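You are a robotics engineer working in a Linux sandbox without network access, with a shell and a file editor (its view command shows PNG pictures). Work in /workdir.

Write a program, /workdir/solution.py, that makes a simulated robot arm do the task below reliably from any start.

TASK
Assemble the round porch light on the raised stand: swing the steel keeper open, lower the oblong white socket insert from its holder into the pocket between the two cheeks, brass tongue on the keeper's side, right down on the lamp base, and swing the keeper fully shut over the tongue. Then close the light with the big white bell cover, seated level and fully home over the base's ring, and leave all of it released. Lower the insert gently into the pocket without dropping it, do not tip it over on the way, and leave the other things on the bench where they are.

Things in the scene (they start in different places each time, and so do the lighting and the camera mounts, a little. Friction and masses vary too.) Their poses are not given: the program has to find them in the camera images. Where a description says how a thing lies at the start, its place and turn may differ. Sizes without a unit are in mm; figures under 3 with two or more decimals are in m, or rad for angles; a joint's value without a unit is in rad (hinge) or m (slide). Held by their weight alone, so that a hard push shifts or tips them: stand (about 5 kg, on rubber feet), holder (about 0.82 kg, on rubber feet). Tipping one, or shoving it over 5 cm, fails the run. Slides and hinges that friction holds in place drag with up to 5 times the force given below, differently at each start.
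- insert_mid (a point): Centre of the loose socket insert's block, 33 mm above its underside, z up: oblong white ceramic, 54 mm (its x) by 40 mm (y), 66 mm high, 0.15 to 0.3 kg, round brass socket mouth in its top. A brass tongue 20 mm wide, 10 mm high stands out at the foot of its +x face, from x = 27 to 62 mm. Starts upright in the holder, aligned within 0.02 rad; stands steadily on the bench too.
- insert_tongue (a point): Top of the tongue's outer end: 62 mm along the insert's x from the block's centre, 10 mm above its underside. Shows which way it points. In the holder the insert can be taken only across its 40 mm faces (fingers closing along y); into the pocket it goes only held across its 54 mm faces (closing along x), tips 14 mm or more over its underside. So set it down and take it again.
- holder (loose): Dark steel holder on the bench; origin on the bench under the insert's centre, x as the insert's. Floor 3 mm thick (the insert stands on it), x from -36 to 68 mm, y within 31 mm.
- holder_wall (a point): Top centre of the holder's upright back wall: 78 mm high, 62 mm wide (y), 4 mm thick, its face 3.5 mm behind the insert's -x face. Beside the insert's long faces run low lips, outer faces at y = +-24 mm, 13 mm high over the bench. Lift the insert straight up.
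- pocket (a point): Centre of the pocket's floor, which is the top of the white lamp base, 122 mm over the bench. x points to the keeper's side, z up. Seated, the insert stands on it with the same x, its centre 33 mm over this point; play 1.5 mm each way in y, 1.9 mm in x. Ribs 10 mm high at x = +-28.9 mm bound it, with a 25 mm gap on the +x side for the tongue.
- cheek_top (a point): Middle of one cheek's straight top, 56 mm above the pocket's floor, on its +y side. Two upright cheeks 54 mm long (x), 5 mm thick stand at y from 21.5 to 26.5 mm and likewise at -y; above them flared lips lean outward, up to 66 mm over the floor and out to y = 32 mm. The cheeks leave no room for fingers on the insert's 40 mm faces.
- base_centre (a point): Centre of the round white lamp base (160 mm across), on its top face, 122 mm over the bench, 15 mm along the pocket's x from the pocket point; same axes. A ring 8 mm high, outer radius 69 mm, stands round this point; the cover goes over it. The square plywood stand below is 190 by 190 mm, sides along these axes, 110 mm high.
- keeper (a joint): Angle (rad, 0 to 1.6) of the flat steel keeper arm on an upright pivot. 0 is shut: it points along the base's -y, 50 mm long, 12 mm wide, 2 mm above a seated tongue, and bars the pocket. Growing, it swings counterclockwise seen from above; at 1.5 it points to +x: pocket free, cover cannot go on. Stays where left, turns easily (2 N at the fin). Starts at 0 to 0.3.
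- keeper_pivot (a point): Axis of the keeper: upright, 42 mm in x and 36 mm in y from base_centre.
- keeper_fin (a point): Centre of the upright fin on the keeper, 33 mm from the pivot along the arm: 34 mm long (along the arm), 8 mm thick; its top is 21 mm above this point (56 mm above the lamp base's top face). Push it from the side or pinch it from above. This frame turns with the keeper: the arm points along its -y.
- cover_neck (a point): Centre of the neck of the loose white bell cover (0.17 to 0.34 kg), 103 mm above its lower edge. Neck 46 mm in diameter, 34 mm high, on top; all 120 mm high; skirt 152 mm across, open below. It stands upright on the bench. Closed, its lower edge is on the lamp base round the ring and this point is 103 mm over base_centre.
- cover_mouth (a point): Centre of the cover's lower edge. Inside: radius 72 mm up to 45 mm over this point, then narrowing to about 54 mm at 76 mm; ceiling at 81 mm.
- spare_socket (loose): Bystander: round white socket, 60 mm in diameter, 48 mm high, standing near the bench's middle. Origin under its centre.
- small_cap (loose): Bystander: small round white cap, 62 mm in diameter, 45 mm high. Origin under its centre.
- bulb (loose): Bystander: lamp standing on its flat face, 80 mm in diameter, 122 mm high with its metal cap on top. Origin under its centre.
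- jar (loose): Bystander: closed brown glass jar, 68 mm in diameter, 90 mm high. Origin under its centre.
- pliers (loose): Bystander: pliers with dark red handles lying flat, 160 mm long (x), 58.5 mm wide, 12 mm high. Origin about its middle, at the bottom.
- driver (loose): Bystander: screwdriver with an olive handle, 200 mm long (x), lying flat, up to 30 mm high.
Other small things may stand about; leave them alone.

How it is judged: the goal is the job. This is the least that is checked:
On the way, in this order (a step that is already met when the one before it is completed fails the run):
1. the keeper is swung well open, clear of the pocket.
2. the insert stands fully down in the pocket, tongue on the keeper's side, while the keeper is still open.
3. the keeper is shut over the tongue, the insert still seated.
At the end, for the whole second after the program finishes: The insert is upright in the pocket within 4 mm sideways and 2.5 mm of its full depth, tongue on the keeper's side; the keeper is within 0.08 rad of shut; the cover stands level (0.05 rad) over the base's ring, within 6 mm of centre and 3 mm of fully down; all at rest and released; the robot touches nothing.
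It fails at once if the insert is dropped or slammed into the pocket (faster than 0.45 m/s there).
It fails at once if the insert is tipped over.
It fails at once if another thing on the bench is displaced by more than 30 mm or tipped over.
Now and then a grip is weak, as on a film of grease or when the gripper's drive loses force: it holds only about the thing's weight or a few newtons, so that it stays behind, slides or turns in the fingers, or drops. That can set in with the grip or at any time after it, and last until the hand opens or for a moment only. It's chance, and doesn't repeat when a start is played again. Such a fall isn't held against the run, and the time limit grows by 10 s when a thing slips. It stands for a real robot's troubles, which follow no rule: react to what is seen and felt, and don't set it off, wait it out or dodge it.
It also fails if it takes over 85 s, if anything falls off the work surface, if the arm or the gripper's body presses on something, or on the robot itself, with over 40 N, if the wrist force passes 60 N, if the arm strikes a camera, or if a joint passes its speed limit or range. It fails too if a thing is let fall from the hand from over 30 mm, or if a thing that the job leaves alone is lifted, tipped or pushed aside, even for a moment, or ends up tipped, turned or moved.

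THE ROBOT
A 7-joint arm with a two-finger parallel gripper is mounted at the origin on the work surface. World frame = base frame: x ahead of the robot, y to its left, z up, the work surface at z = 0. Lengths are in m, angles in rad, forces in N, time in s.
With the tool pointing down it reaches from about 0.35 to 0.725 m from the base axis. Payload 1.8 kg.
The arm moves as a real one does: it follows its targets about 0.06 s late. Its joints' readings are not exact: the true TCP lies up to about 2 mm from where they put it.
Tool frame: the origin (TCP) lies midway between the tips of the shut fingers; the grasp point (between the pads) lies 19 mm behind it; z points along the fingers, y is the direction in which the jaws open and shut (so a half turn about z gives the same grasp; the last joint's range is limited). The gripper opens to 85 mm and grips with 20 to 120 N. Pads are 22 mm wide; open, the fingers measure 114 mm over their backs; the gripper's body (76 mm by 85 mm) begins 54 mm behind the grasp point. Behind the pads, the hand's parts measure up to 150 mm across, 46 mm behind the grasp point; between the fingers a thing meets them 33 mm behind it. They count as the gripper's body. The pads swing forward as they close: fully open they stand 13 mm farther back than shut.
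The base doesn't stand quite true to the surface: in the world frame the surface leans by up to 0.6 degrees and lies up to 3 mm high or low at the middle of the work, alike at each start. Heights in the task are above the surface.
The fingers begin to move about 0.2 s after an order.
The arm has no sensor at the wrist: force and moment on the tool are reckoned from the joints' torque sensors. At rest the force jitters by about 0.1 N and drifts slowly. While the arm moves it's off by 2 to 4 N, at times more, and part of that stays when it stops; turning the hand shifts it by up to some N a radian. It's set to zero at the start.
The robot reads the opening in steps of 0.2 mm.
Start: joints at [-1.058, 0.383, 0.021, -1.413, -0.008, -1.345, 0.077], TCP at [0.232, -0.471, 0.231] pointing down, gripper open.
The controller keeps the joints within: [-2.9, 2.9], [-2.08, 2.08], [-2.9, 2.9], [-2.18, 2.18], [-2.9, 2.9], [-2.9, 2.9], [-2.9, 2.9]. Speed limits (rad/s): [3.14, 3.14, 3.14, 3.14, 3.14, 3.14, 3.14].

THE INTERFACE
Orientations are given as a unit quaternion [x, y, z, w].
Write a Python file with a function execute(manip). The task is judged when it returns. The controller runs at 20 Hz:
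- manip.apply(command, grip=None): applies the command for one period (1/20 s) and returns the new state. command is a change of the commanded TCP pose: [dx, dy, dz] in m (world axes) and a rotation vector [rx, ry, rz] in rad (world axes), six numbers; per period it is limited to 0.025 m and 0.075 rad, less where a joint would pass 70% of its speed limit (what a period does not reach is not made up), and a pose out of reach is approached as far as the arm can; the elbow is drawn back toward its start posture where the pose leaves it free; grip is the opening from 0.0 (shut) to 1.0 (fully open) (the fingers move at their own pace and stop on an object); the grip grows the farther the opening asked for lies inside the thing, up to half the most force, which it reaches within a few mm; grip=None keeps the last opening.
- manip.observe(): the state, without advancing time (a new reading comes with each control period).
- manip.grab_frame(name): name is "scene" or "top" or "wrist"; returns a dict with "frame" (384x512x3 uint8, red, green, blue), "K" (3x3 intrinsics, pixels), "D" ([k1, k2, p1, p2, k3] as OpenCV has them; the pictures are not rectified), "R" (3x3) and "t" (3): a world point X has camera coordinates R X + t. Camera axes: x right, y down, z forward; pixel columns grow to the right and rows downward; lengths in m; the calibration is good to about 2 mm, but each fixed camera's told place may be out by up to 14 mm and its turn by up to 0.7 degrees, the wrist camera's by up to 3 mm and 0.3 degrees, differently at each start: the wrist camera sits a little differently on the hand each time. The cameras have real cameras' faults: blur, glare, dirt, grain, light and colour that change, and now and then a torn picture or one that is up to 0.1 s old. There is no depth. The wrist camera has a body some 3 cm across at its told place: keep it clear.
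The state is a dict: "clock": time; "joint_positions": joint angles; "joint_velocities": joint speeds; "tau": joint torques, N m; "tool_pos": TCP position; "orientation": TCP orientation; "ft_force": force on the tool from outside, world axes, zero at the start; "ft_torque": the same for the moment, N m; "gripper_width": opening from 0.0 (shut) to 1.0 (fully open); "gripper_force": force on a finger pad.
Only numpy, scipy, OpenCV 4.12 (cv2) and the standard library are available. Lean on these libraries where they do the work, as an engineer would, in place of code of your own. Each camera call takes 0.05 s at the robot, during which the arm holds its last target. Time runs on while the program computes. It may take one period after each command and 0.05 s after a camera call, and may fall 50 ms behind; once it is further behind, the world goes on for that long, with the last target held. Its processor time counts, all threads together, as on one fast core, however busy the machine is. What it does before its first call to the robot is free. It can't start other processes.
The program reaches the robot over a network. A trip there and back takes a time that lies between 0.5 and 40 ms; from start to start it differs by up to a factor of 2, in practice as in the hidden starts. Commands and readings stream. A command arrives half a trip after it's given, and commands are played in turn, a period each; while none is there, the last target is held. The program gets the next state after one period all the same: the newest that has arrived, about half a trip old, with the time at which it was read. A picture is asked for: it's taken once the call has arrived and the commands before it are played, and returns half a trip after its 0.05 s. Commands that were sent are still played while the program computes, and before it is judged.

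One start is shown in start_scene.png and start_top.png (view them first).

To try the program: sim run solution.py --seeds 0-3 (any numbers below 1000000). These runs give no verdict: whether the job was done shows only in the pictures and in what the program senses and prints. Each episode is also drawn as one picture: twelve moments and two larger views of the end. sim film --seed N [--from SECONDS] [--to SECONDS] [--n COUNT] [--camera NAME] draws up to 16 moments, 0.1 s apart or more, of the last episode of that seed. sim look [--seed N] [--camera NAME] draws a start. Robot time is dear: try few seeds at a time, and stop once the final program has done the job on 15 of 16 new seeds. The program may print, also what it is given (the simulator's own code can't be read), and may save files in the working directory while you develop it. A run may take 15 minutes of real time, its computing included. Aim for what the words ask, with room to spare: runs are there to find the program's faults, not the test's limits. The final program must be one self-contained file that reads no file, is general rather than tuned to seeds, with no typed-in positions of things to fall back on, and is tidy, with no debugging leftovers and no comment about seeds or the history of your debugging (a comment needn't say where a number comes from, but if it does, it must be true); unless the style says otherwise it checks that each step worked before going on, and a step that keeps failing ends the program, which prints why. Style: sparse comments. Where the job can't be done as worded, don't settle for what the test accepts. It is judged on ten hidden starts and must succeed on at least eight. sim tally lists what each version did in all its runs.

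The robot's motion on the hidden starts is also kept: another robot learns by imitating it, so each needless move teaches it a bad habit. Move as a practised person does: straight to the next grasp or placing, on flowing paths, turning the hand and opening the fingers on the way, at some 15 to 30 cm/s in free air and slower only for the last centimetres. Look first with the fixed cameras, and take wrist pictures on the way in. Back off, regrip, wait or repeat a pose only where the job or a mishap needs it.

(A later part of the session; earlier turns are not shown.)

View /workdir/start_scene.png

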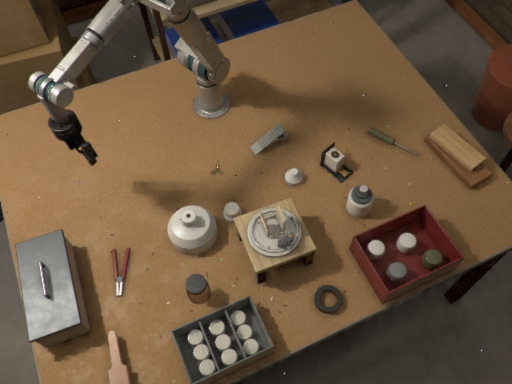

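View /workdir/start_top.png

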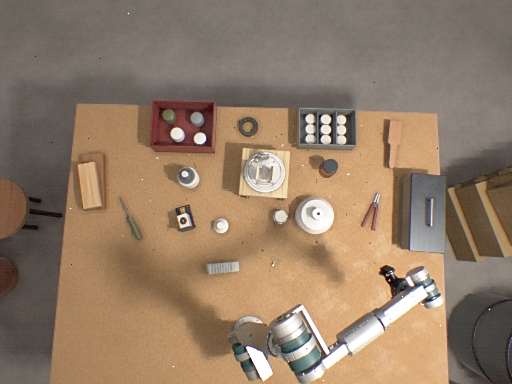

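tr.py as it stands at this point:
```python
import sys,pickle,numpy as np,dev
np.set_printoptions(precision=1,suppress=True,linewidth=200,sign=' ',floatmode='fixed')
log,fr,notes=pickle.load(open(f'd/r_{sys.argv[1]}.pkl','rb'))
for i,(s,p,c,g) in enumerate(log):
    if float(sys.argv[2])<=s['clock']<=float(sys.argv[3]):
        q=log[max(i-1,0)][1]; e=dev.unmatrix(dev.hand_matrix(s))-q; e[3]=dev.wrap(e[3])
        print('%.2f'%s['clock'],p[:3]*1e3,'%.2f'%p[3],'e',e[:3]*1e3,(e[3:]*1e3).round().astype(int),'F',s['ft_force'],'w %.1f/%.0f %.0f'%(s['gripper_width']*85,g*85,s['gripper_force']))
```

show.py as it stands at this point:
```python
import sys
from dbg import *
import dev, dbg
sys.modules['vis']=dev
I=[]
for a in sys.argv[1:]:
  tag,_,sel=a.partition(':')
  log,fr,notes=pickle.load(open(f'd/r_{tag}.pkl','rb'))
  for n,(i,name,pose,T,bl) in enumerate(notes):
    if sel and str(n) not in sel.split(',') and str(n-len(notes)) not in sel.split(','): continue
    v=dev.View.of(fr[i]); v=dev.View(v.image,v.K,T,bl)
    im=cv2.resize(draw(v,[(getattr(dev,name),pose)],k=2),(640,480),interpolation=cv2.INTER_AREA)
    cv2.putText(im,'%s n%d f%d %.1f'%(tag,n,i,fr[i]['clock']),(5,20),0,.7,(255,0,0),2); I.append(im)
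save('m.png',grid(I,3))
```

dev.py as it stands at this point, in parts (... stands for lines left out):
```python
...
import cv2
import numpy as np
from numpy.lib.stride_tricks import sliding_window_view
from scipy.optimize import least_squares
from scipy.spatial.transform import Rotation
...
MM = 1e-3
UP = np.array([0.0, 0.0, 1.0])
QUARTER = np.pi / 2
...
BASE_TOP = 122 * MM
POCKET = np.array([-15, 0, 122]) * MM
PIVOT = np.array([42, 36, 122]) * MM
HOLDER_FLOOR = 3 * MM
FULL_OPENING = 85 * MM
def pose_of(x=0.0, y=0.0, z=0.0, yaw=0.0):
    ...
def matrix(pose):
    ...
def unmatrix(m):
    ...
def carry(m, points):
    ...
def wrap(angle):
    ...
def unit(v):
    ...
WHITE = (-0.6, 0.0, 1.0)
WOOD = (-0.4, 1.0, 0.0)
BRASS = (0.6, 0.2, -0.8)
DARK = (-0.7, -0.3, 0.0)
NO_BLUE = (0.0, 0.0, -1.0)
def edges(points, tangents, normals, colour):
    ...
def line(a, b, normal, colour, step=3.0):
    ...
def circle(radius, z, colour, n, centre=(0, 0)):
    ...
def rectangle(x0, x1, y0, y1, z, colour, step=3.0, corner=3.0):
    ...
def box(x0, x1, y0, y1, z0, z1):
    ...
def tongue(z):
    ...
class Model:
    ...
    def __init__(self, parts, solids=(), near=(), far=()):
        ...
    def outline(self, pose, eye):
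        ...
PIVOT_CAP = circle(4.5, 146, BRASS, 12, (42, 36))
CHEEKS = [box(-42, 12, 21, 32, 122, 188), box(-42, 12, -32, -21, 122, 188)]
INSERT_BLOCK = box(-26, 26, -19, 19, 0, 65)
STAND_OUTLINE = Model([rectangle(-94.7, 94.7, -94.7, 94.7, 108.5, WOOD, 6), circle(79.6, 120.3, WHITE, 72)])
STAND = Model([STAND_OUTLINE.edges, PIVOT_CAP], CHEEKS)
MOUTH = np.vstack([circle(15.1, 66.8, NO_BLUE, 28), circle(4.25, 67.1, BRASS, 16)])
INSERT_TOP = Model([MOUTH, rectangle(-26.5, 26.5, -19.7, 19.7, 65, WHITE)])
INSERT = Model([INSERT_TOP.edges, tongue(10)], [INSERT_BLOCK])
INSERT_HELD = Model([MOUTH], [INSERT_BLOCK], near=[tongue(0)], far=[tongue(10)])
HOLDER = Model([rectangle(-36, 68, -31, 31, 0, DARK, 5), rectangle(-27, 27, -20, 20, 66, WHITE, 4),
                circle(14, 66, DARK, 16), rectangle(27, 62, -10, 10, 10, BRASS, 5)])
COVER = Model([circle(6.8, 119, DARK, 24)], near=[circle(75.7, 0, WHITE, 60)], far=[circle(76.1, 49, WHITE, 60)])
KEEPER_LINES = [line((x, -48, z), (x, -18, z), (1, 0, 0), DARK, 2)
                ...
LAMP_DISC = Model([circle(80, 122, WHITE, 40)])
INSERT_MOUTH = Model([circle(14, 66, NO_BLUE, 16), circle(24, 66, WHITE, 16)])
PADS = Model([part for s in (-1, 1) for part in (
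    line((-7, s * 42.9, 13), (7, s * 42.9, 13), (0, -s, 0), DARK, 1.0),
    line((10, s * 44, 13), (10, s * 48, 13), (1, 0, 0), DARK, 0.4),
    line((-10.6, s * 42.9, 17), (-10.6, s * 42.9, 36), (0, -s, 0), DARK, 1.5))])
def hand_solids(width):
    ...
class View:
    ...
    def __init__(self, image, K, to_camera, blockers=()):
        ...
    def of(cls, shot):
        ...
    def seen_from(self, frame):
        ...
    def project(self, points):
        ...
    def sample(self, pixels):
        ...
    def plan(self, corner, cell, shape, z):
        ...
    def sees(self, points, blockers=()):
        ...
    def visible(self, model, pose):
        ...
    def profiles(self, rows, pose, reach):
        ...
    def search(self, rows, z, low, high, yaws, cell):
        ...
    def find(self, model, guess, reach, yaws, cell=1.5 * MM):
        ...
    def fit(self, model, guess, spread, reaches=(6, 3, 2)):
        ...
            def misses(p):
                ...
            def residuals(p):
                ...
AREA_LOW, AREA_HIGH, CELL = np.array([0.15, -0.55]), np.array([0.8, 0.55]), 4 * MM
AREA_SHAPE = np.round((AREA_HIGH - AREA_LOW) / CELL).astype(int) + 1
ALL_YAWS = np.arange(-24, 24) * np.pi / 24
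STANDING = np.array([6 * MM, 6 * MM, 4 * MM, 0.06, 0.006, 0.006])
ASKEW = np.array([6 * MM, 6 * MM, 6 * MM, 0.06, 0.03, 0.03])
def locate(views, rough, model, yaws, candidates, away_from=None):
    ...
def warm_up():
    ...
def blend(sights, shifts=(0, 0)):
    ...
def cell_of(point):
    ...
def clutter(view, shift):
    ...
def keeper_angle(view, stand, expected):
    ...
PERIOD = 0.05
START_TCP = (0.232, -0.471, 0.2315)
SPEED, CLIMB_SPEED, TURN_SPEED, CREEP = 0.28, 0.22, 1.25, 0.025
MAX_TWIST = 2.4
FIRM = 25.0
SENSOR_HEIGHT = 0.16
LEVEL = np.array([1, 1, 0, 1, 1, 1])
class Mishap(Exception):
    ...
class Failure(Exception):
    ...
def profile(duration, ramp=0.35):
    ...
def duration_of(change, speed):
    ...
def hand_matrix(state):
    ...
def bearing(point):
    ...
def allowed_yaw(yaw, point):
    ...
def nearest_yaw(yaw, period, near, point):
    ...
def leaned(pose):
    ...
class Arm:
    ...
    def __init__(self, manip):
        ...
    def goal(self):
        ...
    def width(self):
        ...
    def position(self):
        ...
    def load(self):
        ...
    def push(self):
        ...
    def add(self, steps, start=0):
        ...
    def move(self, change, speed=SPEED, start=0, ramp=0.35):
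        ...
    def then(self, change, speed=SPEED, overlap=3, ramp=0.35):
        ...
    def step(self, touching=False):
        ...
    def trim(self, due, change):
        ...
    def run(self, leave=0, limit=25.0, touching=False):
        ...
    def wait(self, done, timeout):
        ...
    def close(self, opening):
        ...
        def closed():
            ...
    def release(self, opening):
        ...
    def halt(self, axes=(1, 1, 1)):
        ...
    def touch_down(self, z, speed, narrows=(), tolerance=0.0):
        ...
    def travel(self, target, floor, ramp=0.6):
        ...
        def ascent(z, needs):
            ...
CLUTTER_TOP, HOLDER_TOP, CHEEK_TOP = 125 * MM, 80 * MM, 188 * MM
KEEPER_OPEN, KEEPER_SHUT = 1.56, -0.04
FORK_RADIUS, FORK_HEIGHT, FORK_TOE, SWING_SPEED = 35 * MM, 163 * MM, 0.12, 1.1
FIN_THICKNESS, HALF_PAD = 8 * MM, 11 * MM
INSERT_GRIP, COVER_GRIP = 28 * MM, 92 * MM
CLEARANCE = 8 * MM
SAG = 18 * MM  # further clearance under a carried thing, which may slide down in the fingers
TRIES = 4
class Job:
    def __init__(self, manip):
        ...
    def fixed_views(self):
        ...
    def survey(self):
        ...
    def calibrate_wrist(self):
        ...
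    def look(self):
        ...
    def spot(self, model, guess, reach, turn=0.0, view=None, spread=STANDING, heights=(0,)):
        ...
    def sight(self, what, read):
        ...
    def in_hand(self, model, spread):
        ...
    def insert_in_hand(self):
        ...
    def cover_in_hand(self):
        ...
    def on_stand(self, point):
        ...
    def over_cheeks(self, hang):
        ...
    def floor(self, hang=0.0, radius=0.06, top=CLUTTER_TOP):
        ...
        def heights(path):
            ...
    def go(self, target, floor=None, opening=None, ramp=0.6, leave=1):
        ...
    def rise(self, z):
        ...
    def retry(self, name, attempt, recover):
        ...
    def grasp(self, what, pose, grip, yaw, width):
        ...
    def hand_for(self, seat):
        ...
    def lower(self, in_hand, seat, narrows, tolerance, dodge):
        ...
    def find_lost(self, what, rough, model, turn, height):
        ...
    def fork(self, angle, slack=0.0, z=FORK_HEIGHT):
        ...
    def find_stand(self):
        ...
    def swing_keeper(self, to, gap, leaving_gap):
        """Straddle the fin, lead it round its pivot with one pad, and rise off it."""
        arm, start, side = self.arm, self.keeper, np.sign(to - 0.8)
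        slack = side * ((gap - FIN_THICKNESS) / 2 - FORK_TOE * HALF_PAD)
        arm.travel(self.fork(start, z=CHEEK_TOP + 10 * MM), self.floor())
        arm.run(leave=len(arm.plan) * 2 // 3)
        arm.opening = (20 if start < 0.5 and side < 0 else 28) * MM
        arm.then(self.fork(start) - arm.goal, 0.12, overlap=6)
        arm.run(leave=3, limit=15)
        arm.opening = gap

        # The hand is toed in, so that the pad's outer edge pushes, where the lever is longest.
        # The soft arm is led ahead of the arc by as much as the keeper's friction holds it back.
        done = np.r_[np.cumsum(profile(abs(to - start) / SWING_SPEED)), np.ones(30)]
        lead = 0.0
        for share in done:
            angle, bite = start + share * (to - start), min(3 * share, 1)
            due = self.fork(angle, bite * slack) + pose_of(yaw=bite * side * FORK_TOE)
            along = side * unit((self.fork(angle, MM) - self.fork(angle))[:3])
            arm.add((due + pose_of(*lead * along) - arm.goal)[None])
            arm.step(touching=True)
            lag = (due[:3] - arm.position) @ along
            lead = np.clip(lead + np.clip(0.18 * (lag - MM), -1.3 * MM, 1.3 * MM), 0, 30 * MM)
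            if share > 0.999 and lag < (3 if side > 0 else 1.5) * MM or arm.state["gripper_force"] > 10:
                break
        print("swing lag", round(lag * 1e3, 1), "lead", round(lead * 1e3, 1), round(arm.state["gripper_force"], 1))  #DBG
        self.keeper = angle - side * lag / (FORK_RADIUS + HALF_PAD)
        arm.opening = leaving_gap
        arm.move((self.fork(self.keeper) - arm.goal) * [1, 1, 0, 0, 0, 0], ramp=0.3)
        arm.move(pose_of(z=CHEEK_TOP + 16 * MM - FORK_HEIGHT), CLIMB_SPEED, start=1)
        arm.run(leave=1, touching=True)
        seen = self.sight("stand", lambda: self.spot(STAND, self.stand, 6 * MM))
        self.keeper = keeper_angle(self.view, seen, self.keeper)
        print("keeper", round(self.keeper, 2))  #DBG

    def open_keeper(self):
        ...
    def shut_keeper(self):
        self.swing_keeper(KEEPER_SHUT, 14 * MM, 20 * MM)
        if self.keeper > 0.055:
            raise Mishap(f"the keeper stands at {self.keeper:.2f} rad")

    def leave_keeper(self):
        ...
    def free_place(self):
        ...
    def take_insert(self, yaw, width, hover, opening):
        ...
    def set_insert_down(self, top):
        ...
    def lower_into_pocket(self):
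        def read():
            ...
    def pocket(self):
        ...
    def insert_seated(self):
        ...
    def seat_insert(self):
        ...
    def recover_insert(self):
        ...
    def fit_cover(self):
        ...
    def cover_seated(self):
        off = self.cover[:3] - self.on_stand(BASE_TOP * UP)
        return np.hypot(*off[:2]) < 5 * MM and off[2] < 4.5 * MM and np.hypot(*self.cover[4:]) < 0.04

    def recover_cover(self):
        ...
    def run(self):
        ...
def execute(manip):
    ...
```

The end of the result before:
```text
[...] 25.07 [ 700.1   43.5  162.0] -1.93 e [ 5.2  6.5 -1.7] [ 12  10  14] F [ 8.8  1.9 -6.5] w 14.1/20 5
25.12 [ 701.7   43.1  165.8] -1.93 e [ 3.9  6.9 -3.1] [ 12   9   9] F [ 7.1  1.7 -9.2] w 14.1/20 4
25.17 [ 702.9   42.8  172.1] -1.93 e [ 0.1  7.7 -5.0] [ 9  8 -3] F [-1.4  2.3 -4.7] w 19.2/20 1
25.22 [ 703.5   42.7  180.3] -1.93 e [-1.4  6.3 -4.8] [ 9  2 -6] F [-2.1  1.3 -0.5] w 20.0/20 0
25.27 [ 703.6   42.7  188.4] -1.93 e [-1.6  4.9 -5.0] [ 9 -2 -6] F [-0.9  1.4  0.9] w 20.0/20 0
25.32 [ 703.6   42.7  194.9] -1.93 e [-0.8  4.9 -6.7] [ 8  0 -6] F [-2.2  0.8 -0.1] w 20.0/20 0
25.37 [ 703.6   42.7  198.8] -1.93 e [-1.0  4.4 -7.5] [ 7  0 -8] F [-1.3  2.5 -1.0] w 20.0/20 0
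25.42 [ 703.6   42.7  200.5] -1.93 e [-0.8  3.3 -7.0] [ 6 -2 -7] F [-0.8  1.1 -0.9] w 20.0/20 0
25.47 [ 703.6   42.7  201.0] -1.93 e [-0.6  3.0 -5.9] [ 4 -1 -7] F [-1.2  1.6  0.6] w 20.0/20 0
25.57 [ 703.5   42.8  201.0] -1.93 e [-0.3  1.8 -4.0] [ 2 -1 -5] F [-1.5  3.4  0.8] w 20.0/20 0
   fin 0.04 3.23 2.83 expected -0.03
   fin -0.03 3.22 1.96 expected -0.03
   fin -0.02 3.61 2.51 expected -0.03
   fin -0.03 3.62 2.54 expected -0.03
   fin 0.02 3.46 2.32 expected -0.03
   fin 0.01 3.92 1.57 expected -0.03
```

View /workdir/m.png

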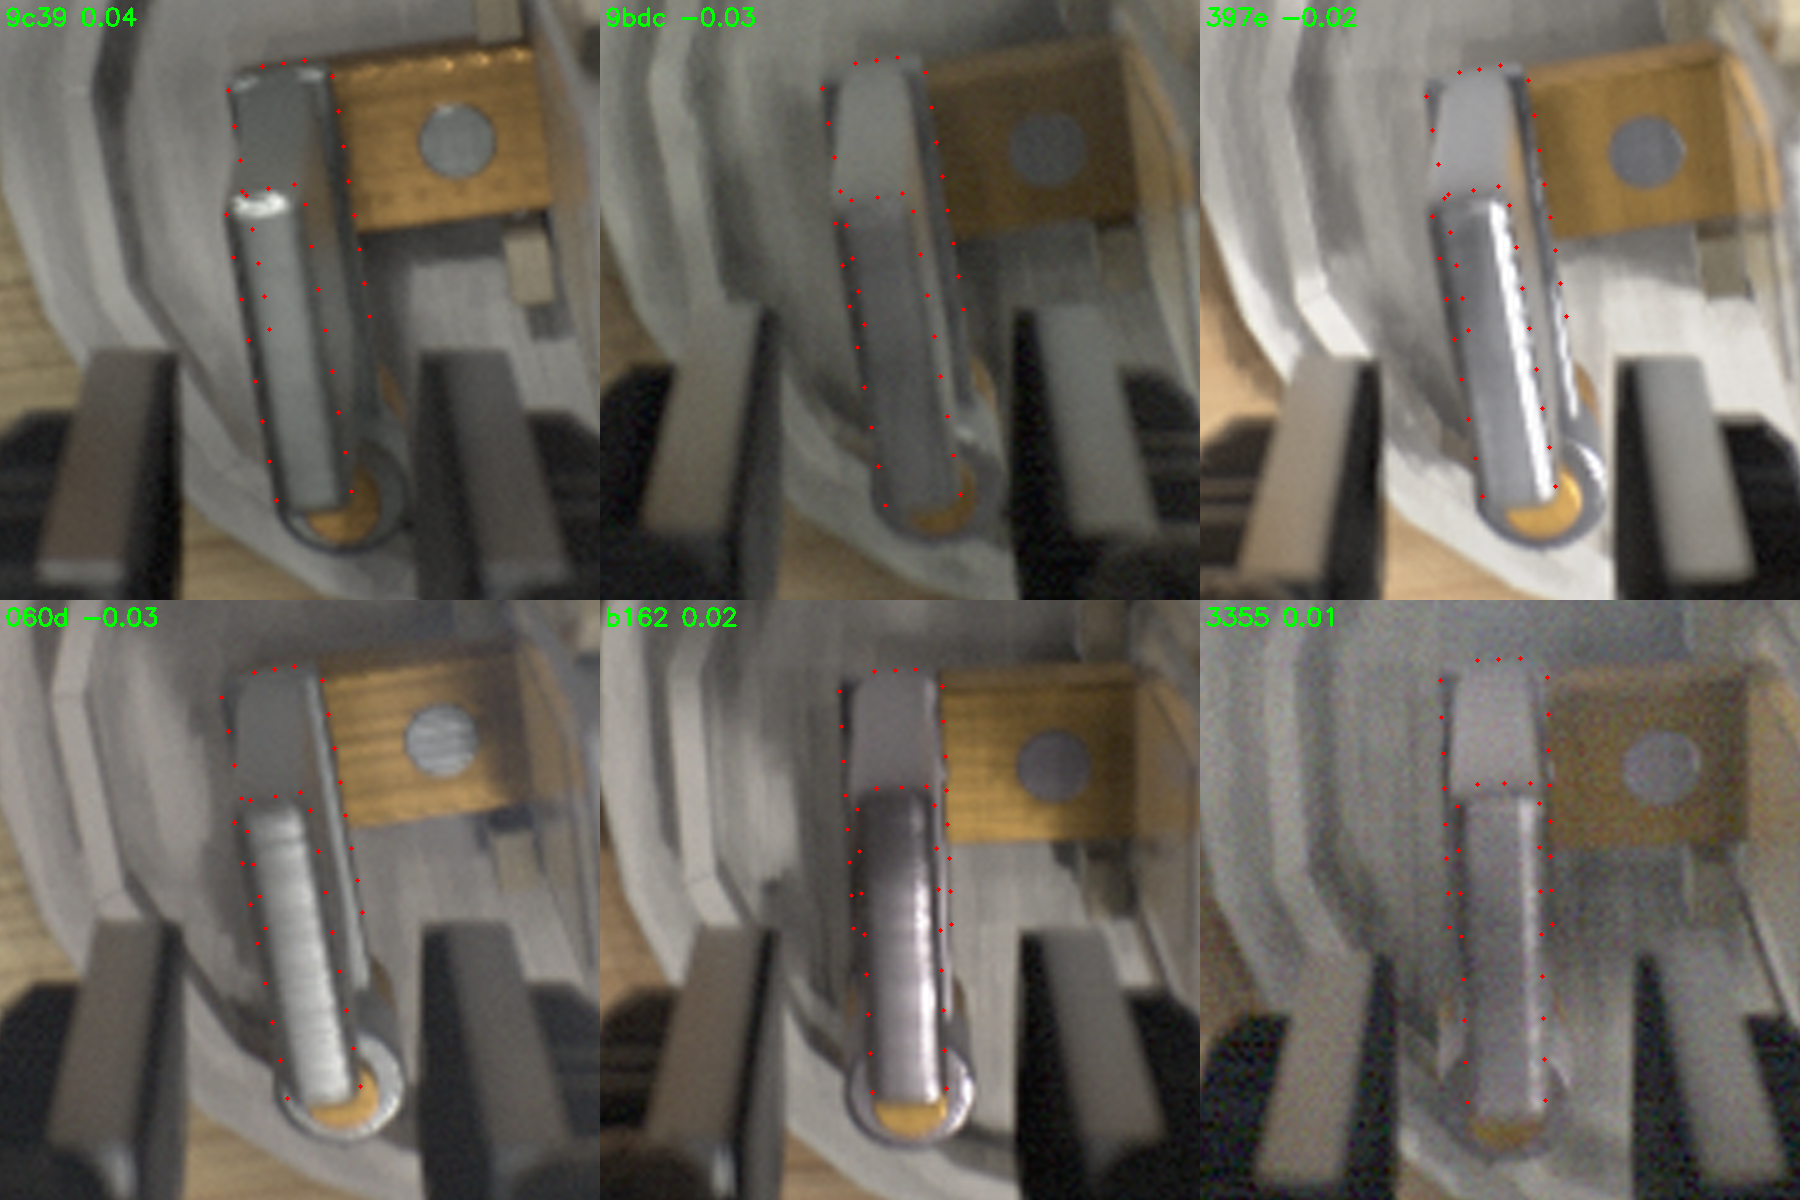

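```bash
cd /workdir && python3 - <<'E'
s=open('dev.py').read()
def R(a,b):
    global s
    assert s.count(a)==1,(s.count(a),a); s=s.replace(a,b)
R("CLIMB_SPEED, start=1)","CLIMB_SPEED, start=2)")
R("self.keeper > 0.055","self.keeper > 0.06")
R("off[2] < 4.5 * MM and np.hypot(*self.cover[4:]) < 0.04","off[2] < 5 * MM and np.hypot(*self.cover[4:]) < 0.03")
open('dev.py','w').write(s)
E
cat > inj_c.txt <<'E'

# fault injection: first lowering of each thing gives up, the second is aimed off; first shutting stops short
_lower=Job.lower; _k=[0]
def lower(self,in_hand,seat,narrows,*a):
    _k[0]+=1
    if _k[0]%2:
        self.arm.then(pose_of(z=-0.035),0.1); self.arm.run(); raise Mishap('INJECT give up')
    off=carry(matrix(pose_of(yaw=self.stand[3])),[0,3*MM,0])
    _lower(self,in_hand,seat+pose_of(*off),narrows,*a)
Job.lower=lower
_sw=Job.swing_keeper; _j=[0]
def sw(self,to,*a):
    _j[0]+=1; _sw(self,{1:1.1,3:0.2}.get(_j[0],to),*a)
Job.swing_keeper=sw
E
cat dev.py logger.txt inj_c.txt > inj_c.py; sim run inj_c.py --seeds 13 | tee -a runs.txt
```

```text
seed 13: ran (39.79 s, 0.51 s of it while the program computed)
  peaks (forces smoothed over 0.04 s; joint_speed as a share of its limit): {'wrist_N': 18.01, 'joint_speed': 0.45}
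  printed:
    pads [ 0.3 -2.4  1.7 -0.7 -0.  -0.1] 0.9594594594594594 [ 75.3  -0.4 143.7]
    3.52 spot STAND_OUTLINE [ 648.9  -30.8   -2.1 -146.9   -3.5    2.3] [ -7.5  -4.7  -2.1 -16. ] 0.57 0.83
       fin 0.0 3.15 2.35 expected 0.15
    place [0.586 0.194] 0.08150079 False
    swing lag 2.6 lead 6.0 1.0
    6.47 spot STAND [ 649.8  -30.7   -2.7 -149.7   -5.4   -3.1] [ 0.9  0.2 -0.6 -2.9] 0.48 0.93
       fin 1.08 3.36 2.91 expected 1.04
    keeper 1.08
    opening the keeper: the keeper stands at 1.08 rad
    6.97 spot STAND [ 649.8  -30.8   -2.6 -148.7   -4.6   -4. ] [ 0.9  0.1 -0.5 -1.8] 0.5 0.92
       fin 1.09 3.17 2.68 expected 1.08
    swing lag 2.9 lead 14.8 1.5
    9.28 spot STAND [ 650.4  -29.8   -2.3 -148.5   -7.5    1.3] [0.6 1.  0.3 0.1] 0.45 0.88
       fin 1.63 3.54 3.1 expected 1.5
    keeper 1.63
    11.23 spot INSERT [472.  270.2   0.5 369.   -4.2   0.8] [ -0.4   1.3   0.5 -23.7] 0.73 0.99
    grasp insert 39.2 63 [-0.7 -0.6 -0.4]
    14.28 spot INSERT_HELD [ -0.3   0.4 -27.8   7.1   6.    5.7] [-0.3  0.4  0.2  7.1] 0.69 0.96
    set down -0.1
    17.09 spot INSERT [ 585.6  192.5   -1.9 -134.1    5.2    0.5] [-0.2 -2.   0.6 14.6] 0.71 0.85
    grasp insert 53.0 65 [-0.2 -0.5 -2.1]
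    20.19 spot INSERT_HELD [  -1.3   -0.   -25.3 1571.6    2.1   12.6] [-1.3 -0.   2.7  0.8] 0.64 0.73
    20.19 spot STAND [ 648.3  -31.2   -3.1 -146.2    1.7    2.3] [-1.5 -0.5 -0.5  2.4] 0.45 0.82
    seating the insert: INJECT give up
    23.15 spot INSERT_HELD [  -2.    -0.1  -25.9 1572.5    1.4   14.6] [-0.6 -0.1 -0.6  0.9] 0.57 0.9
    set down 0.1
    24.85 spot INSERT [ 586.8  193.8   -2.7 -137.1    0.6    0.7] [ 0.6 -2.2 -0.2  9.1] 0.66 0.94
    grasp insert 53.0 66 [ 0.4 -0.   0.8]
    27.95 spot INSERT_HELD [  -0.3   -0.2  -27.9 1569.7    5.8    6.1] [-0.3 -0.2  0.1 -1.1] 0.68 0.86
    27.95 spot STAND [ 648.3  -31.3   -3.2 -146.5    1.4    2.1] [-0.  -0.  -0.1 -0.3] 0.39 0.76
    lower short 54.3 [-0.  -4.8 54.3] [-2.29 -0.24  8.35  0.07  0.33  0.14] [12. 14. -0.]
    29.56 spot INSERT_HELD [   1.    -0.3  -27.5 1569.9    5.1    6.9] [ 1.3 -0.1  0.4  0.2] 0.44 0.43
    it caught on the way down
    lower short 54.6 [ 1.4 -3.4 54.6] [-2.06  0.17  5.83  0.2   0.24  0.17] [26. 30. -0.]
    30.51 spot INSERT_HELD [   0.9   -0.3  -27.6 1569.7    5.6    7. ] [ 1.2 -0.1  0.3  0. ] 0.45 0.4
    it caught on the way down
    lower short 54.1 [ 2.  -2.4 54.1] [-2.74  2.35 16.5   0.57  0.66  0.19] [-9.  8.  0.]
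    32.62 spot INSERT_HELD [   0.1   -0.3  -27.7 1569.6    5.5   15.7] [ 0.4 -0.1  0.1 -0.1] 0.45 0.45
    it caught on the way down
    lower short 54.5 [ 1.5 -1.5 54.5] [-0.78 -0.29  6.06  0.18  0.06  0.01] [14. 39. -0.]
    34.57 spot INSERT_HELD [   0.9   -0.4  -27.5 1569.7    5.6    7.9] [ 1.2 -0.1  0.3 -0. ] 0.44 0.46
    it caught on the way down
    seating the insert: it does not go down
    37.17 spot INSERT_HELD [   1.    -0.4  -27.8 1569.8    5.2    7.6] [ 1.3 -0.2  0.1  0.1] 0.42 0.48
    37.17 spot INSERT_HELD [   1.    -0.4  -27.8 1569.8    5.1    7.4] [ 1.3 -0.2  0.1  0.1] 0.42 0.46
    37.17 spot INSERT_HELD [   1.    -0.4  -27.8 1569.8    5.5    7.7] [ 1.3 -0.2  0.1  0.2] 0.42 0.49
    seating the insert: the wrist camera does not show the insert in the hand as expected
    38.33 spot INSERT_HELD [   0.9   -0.4  -27.8 1569.8    5.1    7.9] [ 1.2 -0.2  0.1  0.2] 0.41 0.48
    38.33 spot INSERT_HELD [   0.9   -0.4  -27.7 1569.9    5.4    8.6] [ 1.3 -0.2  0.2  0.2] 0.41 0.49
    38.33 spot INSERT_HELD [   0.9   -0.4  -27.7 1569.7    5.4    8.4] [ 1.3 -0.2  0.1  0.1] 0.41 0.48
    seating the insert: the wrist camera does not show the insert in the hand as expected
    stopped: seating the insert keeps failing
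    LOG 3646
seed 13 drawn, picture: /workdir/pics/film_34_13.png
1 run
```

```bash
cd /workdir && python3 tr.py 3646 27.7 32.7; python3 show.py 3646:10,11,12,13,14,15,16,17,18
```

View /workdir/m.png

```text
27.70 [632.7 -24.9 244.4] -1.72 e [-0.4 -3.3 -0.4] [-6 -4  1] F [ 2.5  0.8 -0.9] w 53.0/44 61
27.75 [633.1 -27.0 243.5] -1.72 e [-0.1 -2.8 -0.1] [-6 -2  1] F [ 3.5  1.7 -1.1] w 53.0/44 61
27.80 [633.4 -28.3 242.1] -1.72 e [-0.2 -1.3  0.0] [-5  1  0] F [ 3.1  2.9 -0.8] w 53.0/44 61
27.85 [633.5 -29.0 240.7] -1.72 e [-0.6  0.2  0.3] [-4  3 -2] F [ 1.4  2.4 -2.3] w 53.0/44 61
27.90 [633.6 -29.3 239.6] -1.72 e [-0.3  0.8  1.2] [-3  3 -2] F [ 1.6  2.6 -2.1] w 53.0/44 61
27.95 [633.6 -29.4 239.0] -1.72 e [ 0.7  0.4  2.1] [-3  2  1] F [ 3.2  2.7 -1.3] w 53.0/44 61
28.06 [633.6 -29.3 237.9] -1.72 e [ 2.3  0.3  1.7] [-3  2  6] F [ 2.7  2.9 -0.8] w 53.0/44 61
28.11 [633.7 -29.0 235.9] -1.72 e [ 2.4  0.5  1.7] [-2  2  7] F [ 2.4  2.0 -0.2] w 53.0/44 61
28.16 [633.8 -28.4 232.9] -1.72 e [ 2.1  0.3  1.6] [-2  2  6] F [ 1.4  2.3 -0.1] w 53.0/44 61
28.21 [634.0 -27.8 228.9] -1.72 e [ 1.8 -0.2  1.4] [-3  1  5] F [ 2.5  2.4 -1.8] w 53.0/44 61
28.26 [634.1 -27.2 223.9] -1.72 e [ 1.6 -0.6  1.2] [-3  2  4] F [ 2.3  2.1 -1.0] w 53.0/44 61
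28.31 [634.2 -26.9 218.1] -1.72 e [ 1.4 -0.9  1.1] [-4  1  4] F [ 2.4  1.6 -0.8] w 53.0/44 61
28.36 [634.2 -26.8 213.8] -1.72 e [ 1.3 -0.7  1.1] [-3  1  3] F [ 1.9  1.6 -2.7] w 53.0/44 61
28.41 [634.2 -26.8 210.5] -1.72 e [ 1.0  0.2  0.3] [-3  3  1] F [ 1.9  2.0 -2.6] w 53.0/44 61
28.46 [634.2 -26.8 208.1] -1.72 e [ 0.9  0.8 -0.0] [-2  3  0] F [ 1.0  2.0 -1.8] w 53.0/44 61
28.51 [634.2 -26.8 206.2] -1.72 e [ 0.9  0.6  0.1] [-1  0  1] F [ 2.3  3.0 -1.6] w 53.0/44 61
28.56 [634.2 -26.8 206.2] -1.72 e [ 0.9  1.1  0.4] [-1  1  1] F [ 1.7  4.3 -0.9] w 53.0/44 61
28.61 [634.2 -26.8 206.2] -1.72 e [ 0.8  0.9  0.1] [-1  0  1] F [ 2.4  2.2 -0.8] w 53.0/44 61
28.66 [634.2 -26.8 206.2] -1.72 e [ 0.9  0.9  0.1] [-2  0  1] F [ 2.6  2.4 -0.7] w 53.0/44 61
28.71 [634.2 -26.8 206.2] -1.72 e [ 0.9  0.8  0.1] [-2  0  1] F [ 2.8  2.1 -0.7] w 53.0/44 61
28.76 [634.2 -26.8 206.2] -1.72 e [ 0.9  0.8  0.1] [-2  1  1] F [ 2.9  1.8 -0.7] w 53.0/44 61
28.81 [634.2 -26.8 206.2] -1.72 e [ 0.9  0.8  0.0] [-2  1  1] F [ 3.0  2.1 -0.8] w 53.0/44 61
28.86 [634.2 -26.8 206.2] -1.72 e [ 0.9  0.8  0.0] [-3  1  1] F [ 2.8  1.8 -0.7] w 53.0/44 61
28.91 [634.2 -26.8 206.2] -1.72 e [ 0.8  0.6 -0.1] [-3  1  1] F [ 3.0  1.6 -0.7] w 53.0/44 61
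28.96 [634.2 -26.8 206.2] -1.72 e [ 0.6  0.4 -0.2] [-3  0  1] F [ 3.3  2.0 -1.6] w 53.0/44 61
29.01 [634.2 -26.8 205.2] -1.72 e [ 0.7  0.1 -0.3] [-3 -1  1] F [ 3.8  1.8 -1.6] w 53.0/44 61
29.06 [634.2 -26.8 204.0] -1.72 e [ 0.8 -0.3  0.1] [-4 -1  2] F [ 3.6  1.6 -2.0] w 53.0/44 61
29.11 [634.2 -26.8 202.7] -1.72 e [ 0.7 -0.3  0.3] [-4  0  2] F [ 3.0  1.3 -1.4] w 53.0/44 61
29.16 [634.2 -26.8 201.5] -1.72 e [ 0.6 -0.9  1.0] [-3 -2  2] F [ 1.6  2.1  0.9] w 53.0/44 60
29.21 [634.2 -26.8 200.2] -1.72 e [ 0.4 -1.8  1.8] [-4 -4  2] F [ 1.9  2.7  2.2] w 53.0/44 60
29.26 [634.2 -26.8 199.0] -1.72 e [ 0.2 -3.1  2.2] [-4 -6  2] F [ 2.5  1.6  1.1] w 53.0/44 61
29.31 [634.2 -26.8 197.5] -1.72 e [ 0.0 -4.4  2.6] [-6 -6  3] F [ 1.8  1.0  0.8] w 53.0/44 61
29.36 [634.2 -26.8 195.7] -1.72 e [-0.0 -4.8  3.5] [-8 -4  3] F [ 0.7  1.6  7.0] w 53.0/44 62
29.41 [634.2 -26.8 197.1] -1.72 e [ 0.0 -4.8  5.3] [-6 -7  4] F [-0.1  1.6 11.4] w 53.0/44 63
29.46 [634.2 -26.8 199.7] -1.72 e [ 0.0 -4.8  3.9] [-5 -7  4] F [  0.2   2.3  10.9] w 53.0/44 63
29.51 [634.2 -26.8 201.0] -1.72 e [-0.0 -4.8  1.3] [-7 -6  3] F [ 2.6  1.3  7.7] w 53.0/44 63
29.56 [634.2 -26.8 201.0] -1.72 e [-0.0 -4.7  0.1] [-6 -7  2] F [ 3.2  1.0  5.0] w 53.0/44 62
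29.66 [634.2 -26.8 201.5] -1.72 e [-0.0 -4.7  0.1] [-6 -7  2] F [ 3.4  1.0  4.6] w 53.0/44 62
29.71 [634.2 -26.8 203.0] -1.72 e [-0.0 -4.7 -0.3] [-6 -7  2] F [ 3.2  0.8  3.2] w 53.0/44 62
29.76 [634.1 -26.9 204.8] -1.72 e [ 0.0 -4.6 -1.6] [-7 -6  1] F [ 3.2  1.2 -0.3] w 53.0/44 63
29.81 [633.7 -27.4 205.8] -1.72 e [-0.4 -4.1 -3.1] [-6 -6 -1] F [ 3.7  1.2 -1.6] w 53.0/44 63
29.86 [633.3 -27.8 206.0] -1.72 e [-0.7 -3.3 -3.7] [-7 -5 -4] F [ 2.8  0.8 -2.0] w 53.0/44 63
29.91 [633.2 -28.0 206.0] -1.72 e [-0.4 -2.8 -3.8] [-7 -4 -4] F [ 3.3  0.4 -1.9] w 53.0/44 63
29.96 [633.2 -28.0 206.0] -1.72 e [-0.3 -2.6 -3.7] [-7 -4 -5] F [ 3.0  0.1 -2.0] w 53.0/44 63
30.01 [633.2 -28.0 205.0] -1.72 e [-0.3 -2.5 -3.7] [-6 -4 -5] F [ 2.7  0.3 -1.7] w 53.0/44 63
30.06 [633.2 -28.0 203.8] -1.72 e [-0.4 -2.5 -2.5] [-7 -4 -5] F [ 3.0  0.0 -1.9] w 53.0/44 63
30.11 [633.2 -28.0 202.5] -1.72 e [-0.4 -2.4 -1.2] [-7 -4 -5] F [ 2.6  0.5 -2.0] w 53.0/44 63
30.16 [633.2 -28.0 201.3] -1.72 e [ 0.1 -2.4  0.2] [-4 -3 -3] F [ 1.5  0.9 -1.9] w 53.0/44 63
30.21 [633.2 -28.0 200.0] -1.72 e [ 1.0 -2.6  1.2] [-4 -4  1] F [ 2.2  0.2  0.3] w 53.0/44 63
30.26 [633.2 -28.0 198.8] -1.72 e [ 1.4 -3.1  1.7] [-4 -5  3] F [ 2.1  0.2  0.0] w 53.0/44 63
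30.31 [633.2 -28.0 197.3] -1.72 e [ 1.4 -3.4  2.5] [-4 -6  4] F [ 0.6  0.5  3.9] w 53.0/44 63
30.36 [633.2 -28.0 198.3] -1.72 e [ 1.4 -3.5  3.9] [-4 -5  6] F [ 0.8  0.8  6.0] w 53.0/44 64
30.41 [633.2 -28.0 200.3] -1.72 e [ 1.4 -3.5  3.0] [-5 -4  6] F [ 1.5  0.9  4.5] w 53.0/44 64
30.46 [633.2 -28.0 201.3] -1.72 e [ 1.3 -3.5  1.0] [-5 -5  6] F [ 2.5  0.6  3.0] w 53.0/44 63
30.51 [633.2 -28.0 201.3] -1.72 e [ 1.4 -3.4  0.1] [-4 -6  6] F [ 2.5  0.8  2.4] w 53.0/44 63
30.62 [633.2 -28.0 201.8] -1.72 e [ 1.3 -3.4  0.0] [-6 -5  6] F [ 3.2  0.1  2.3] w 53.0/44 63
30.67 [633.2 -28.0 203.3] -1.72 e [ 0.8 -3.4 -0.4] [-8 -4  4] F [ 2.7  0.9  0.5] w 53.0/44 63
30.72 [633.0 -28.1 205.1] -1.72 e [-0.2 -3.0 -1.6] [-7 -5  0] F [ 1.9 -0.6 -1.1] w 53.0/44 63
30.77 [632.6 -28.6 206.1] -1.72 e [-0.7 -2.1 -2.5] [-7 -4 -3] F [ 2.6  0.4 -1.8] w 53.0/44 63
30.82 [632.2 -29.0 206.3] -1.72 e [-0.9 -0.9 -2.3] [-7 -2 -4] F [ 3.5  0.8 -1.4] w 53.0/44 63
30.87 [632.1 -29.2 206.3] -1.72 e [-1.0  0.2 -1.5] [-8 -1 -5] F [ 2.6  1.4 -1.2] w 53.0/44 63
30.92 [632.1 -29.2 206.3] -1.72 e [-1.1  0.7 -1.1] [-8 -1 -5] F [ 2.8  0.5 -1.6] w 53.0/44 63
30.97 [632.1 -29.2 206.3] -1.72 e [-1.0  0.7 -1.0] [-7  0 -5] F [ 2.7  0.6 -1.5] w 53.0/44 63
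31.02 [632.1 -29.2 206.3] -1.72 e [-1.0  0.8 -0.9] [-6  0 -5] F [ 2.3  0.7 -1.4] w 53.0/44 63
31.07 [632.1 -29.2 206.3] -1.72 e [-0.9  0.8 -0.7] [-6  1 -4] F [ 2.4 -0.1 -0.9] w 53.0/44 63
31.12 [632.1 -29.2 206.3] -1.72 e [-0.5  0.9 -0.5] [-5  2 -3] F [ 2.1  0.6 -0.6] w 53.0/44 63
31.17 [632.1 -29.2 206.3] -1.72 e [-0.3  1.0 -0.3] [-5  3 -2] F [ 2.3  0.4 -0.8] w 53.0/44 63
31.22 [632.1 -29.2 206.3] -1.72 e [-0.1  1.0 -0.2] [-4  3 -2] F [ 2.5  0.0 -1.1] w 53.0/44 63
31.27 [632.1 -29.2 206.3] -1.72 e [ 0.0  1.0 -0.1] [-4  4 -1] F [ 1.9 -0.5 -1.5] w 53.0/44 63
31.32 [632.1 -29.2 206.3] -1.72 e [ 0.1  1.1 -0.1] [-4  4 -1] F [ 2.4 -0.5 -1.2] w 53.0/44 63
31.37 [632.1 -29.2 206.3] -1.72 e [ 0.2  1.1 -0.0] [-3  4 -1] F [ 2.0 -0.7 -1.0] w 53.0/44 63
31.42 [632.1 -29.2 206.3] -1.72 e [ 0.3  1.1 -0.0] [-3  5  0] F [ 2.4 -0.4 -1.0] w 53.0/44 63
31.47 [632.1 -29.2 206.3] -1.72 e [ 0.4  1.1  0.1] [-3  5  0] F [ 2.0 -0.3 -1.0] w 53.0/44 63
31.52 [632.1 -29.2 206.3] -1.72 e [ 0.5  1.1  0.1] [-3  4  0] F [ 1.5 -0.1 -1.0] w 53.0/44 63
31.57 [632.1 -29.2 206.3] -1.72 e [ 0.6  1.1  0.1] [-2  4  0] F [ 2.0 -0.2 -1.2] w 53.0/44 63
31.62 [632.1 -29.2 206.3] -1.72 e [ 0.7  1.1  0.1] [-2  3  1] F [ 1.9 -0.4 -1.2] w 53.0/44 63
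31.67 [632.1 -29.2 206.3] -1.72 e [ 0.7  1.1  0.2] [-2  3  1] F [ 2.3 -0.5 -1.0] w 53.0/44 63
31.72 [632.1 -29.2 206.3] -1.72 e [ 0.8  1.1  0.2] [-2  3  1] F [ 2.3 -0.5 -1.0] w 53.0/44 63
31.77 [632.1 -29.2 206.3] -1.72 e [ 0.8  1.1  0.2] [-2  3  1] F [ 2.7 -0.5 -1.2] w 53.0/44 63
31.82 [632.1 -29.2 206.3] -1.72 e [ 0.9  1.2  0.2] [-1  3  1] F [ 2.7 -0.2 -1.0] w 53.0/44 63
31.87 [632.1 -29.2 206.3] -1.72 e [ 0.9  1.1  0.2] [-2  3  1] F [ 2.6 -0.3 -0.8] w 53.0/44 63
31.92 [632.1 -29.2 206.3] -1.72 e [ 0.9  1.1  0.2] [-2  3  1] F [ 2.6 -0.0 -0.6] w 53.0/44 63
31.97 [632.1 -29.2 205.3] -1.72 e [ 1.0  1.2  0.2] [-1  3  2] F [ 3.0 -0.3 -0.2] w 53.0/44 63
32.02 [632.1 -29.2 204.1] -1.72 e [ 1.7  1.1  1.3] [ 0  3  4] F [ 2.1 -0.5 -1.7] w 53.0/44 63
32.07 [632.1 -29.2 202.8] -1.72 e [ 2.6  0.9  2.5] [ 2  3  7] F [ 2.2 -0.3  0.2] w 53.0/44 63
32.12 [632.1 -29.2 201.6] -1.72 e [ 3.2  0.7  3.4] [ 2  3  9] F [ 2.2 -0.2  0.8] w 53.0/44 63
32.17 [632.1 -29.2 200.3] -1.72 e [ 3.2  0.0  3.6] [  1   1  10] F [ 2.5 -0.4 -0.1] w 53.0/44 63
32.22 [632.1 -29.2 199.1] -1.72 e [ 2.8 -0.6  3.7] [  0   0  10] F [ 2.0  0.1 -0.3] w 53.0/44 63
32.27 [632.1 -29.2 197.6] -1.72 e [ 2.5 -1.3  3.8] [-1 -2 10] F [ 3.7  0.7  1.6] w 53.0/44 63
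32.32 [632.1 -29.2 195.9] -1.72 e [ 2.2 -2.1  3.9] [-1 -4 10] F [ 3.1  0.8  0.9] w 53.0/44 63
32.37 [632.1 -29.2 193.7] -1.72 e [ 2.1 -2.3  5.3] [-2 -4 11] F [ 1.6  2.1  7.7] w 53.0/44 64
32.42 [632.1 -29.2 190.9] -1.72 e [ 2.0 -2.4  7.2] [-4 -2 12] F [-0.5  2.1 16.7] w 53.0/44 65
32.47 [632.1 -29.2 193.4] -1.72 e [ 2.0 -2.6  9.7] [-8  2 13] F [-0.4  1.8 20.0] w 53.0/44 65
32.52 [632.1 -29.2 198.3] -1.72 e [ 2.0 -2.7  7.2] [-10   4  13] F [  2.2   2.4  14.9] w 53.0/44 65
32.57 [632.1 -29.2 200.8] -1.72 e [ 2.1 -2.5  2.7] [-7  0 11] F [ 2.8  1.2  5.4] w 53.0/44 64
32.62 [632.1 -29.2 200.8] -1.72 e [ 2.2 -2.2  0.5] [-2 -4 10] F [ 3.0  0.1  2.1] w 53.0/44 63
```

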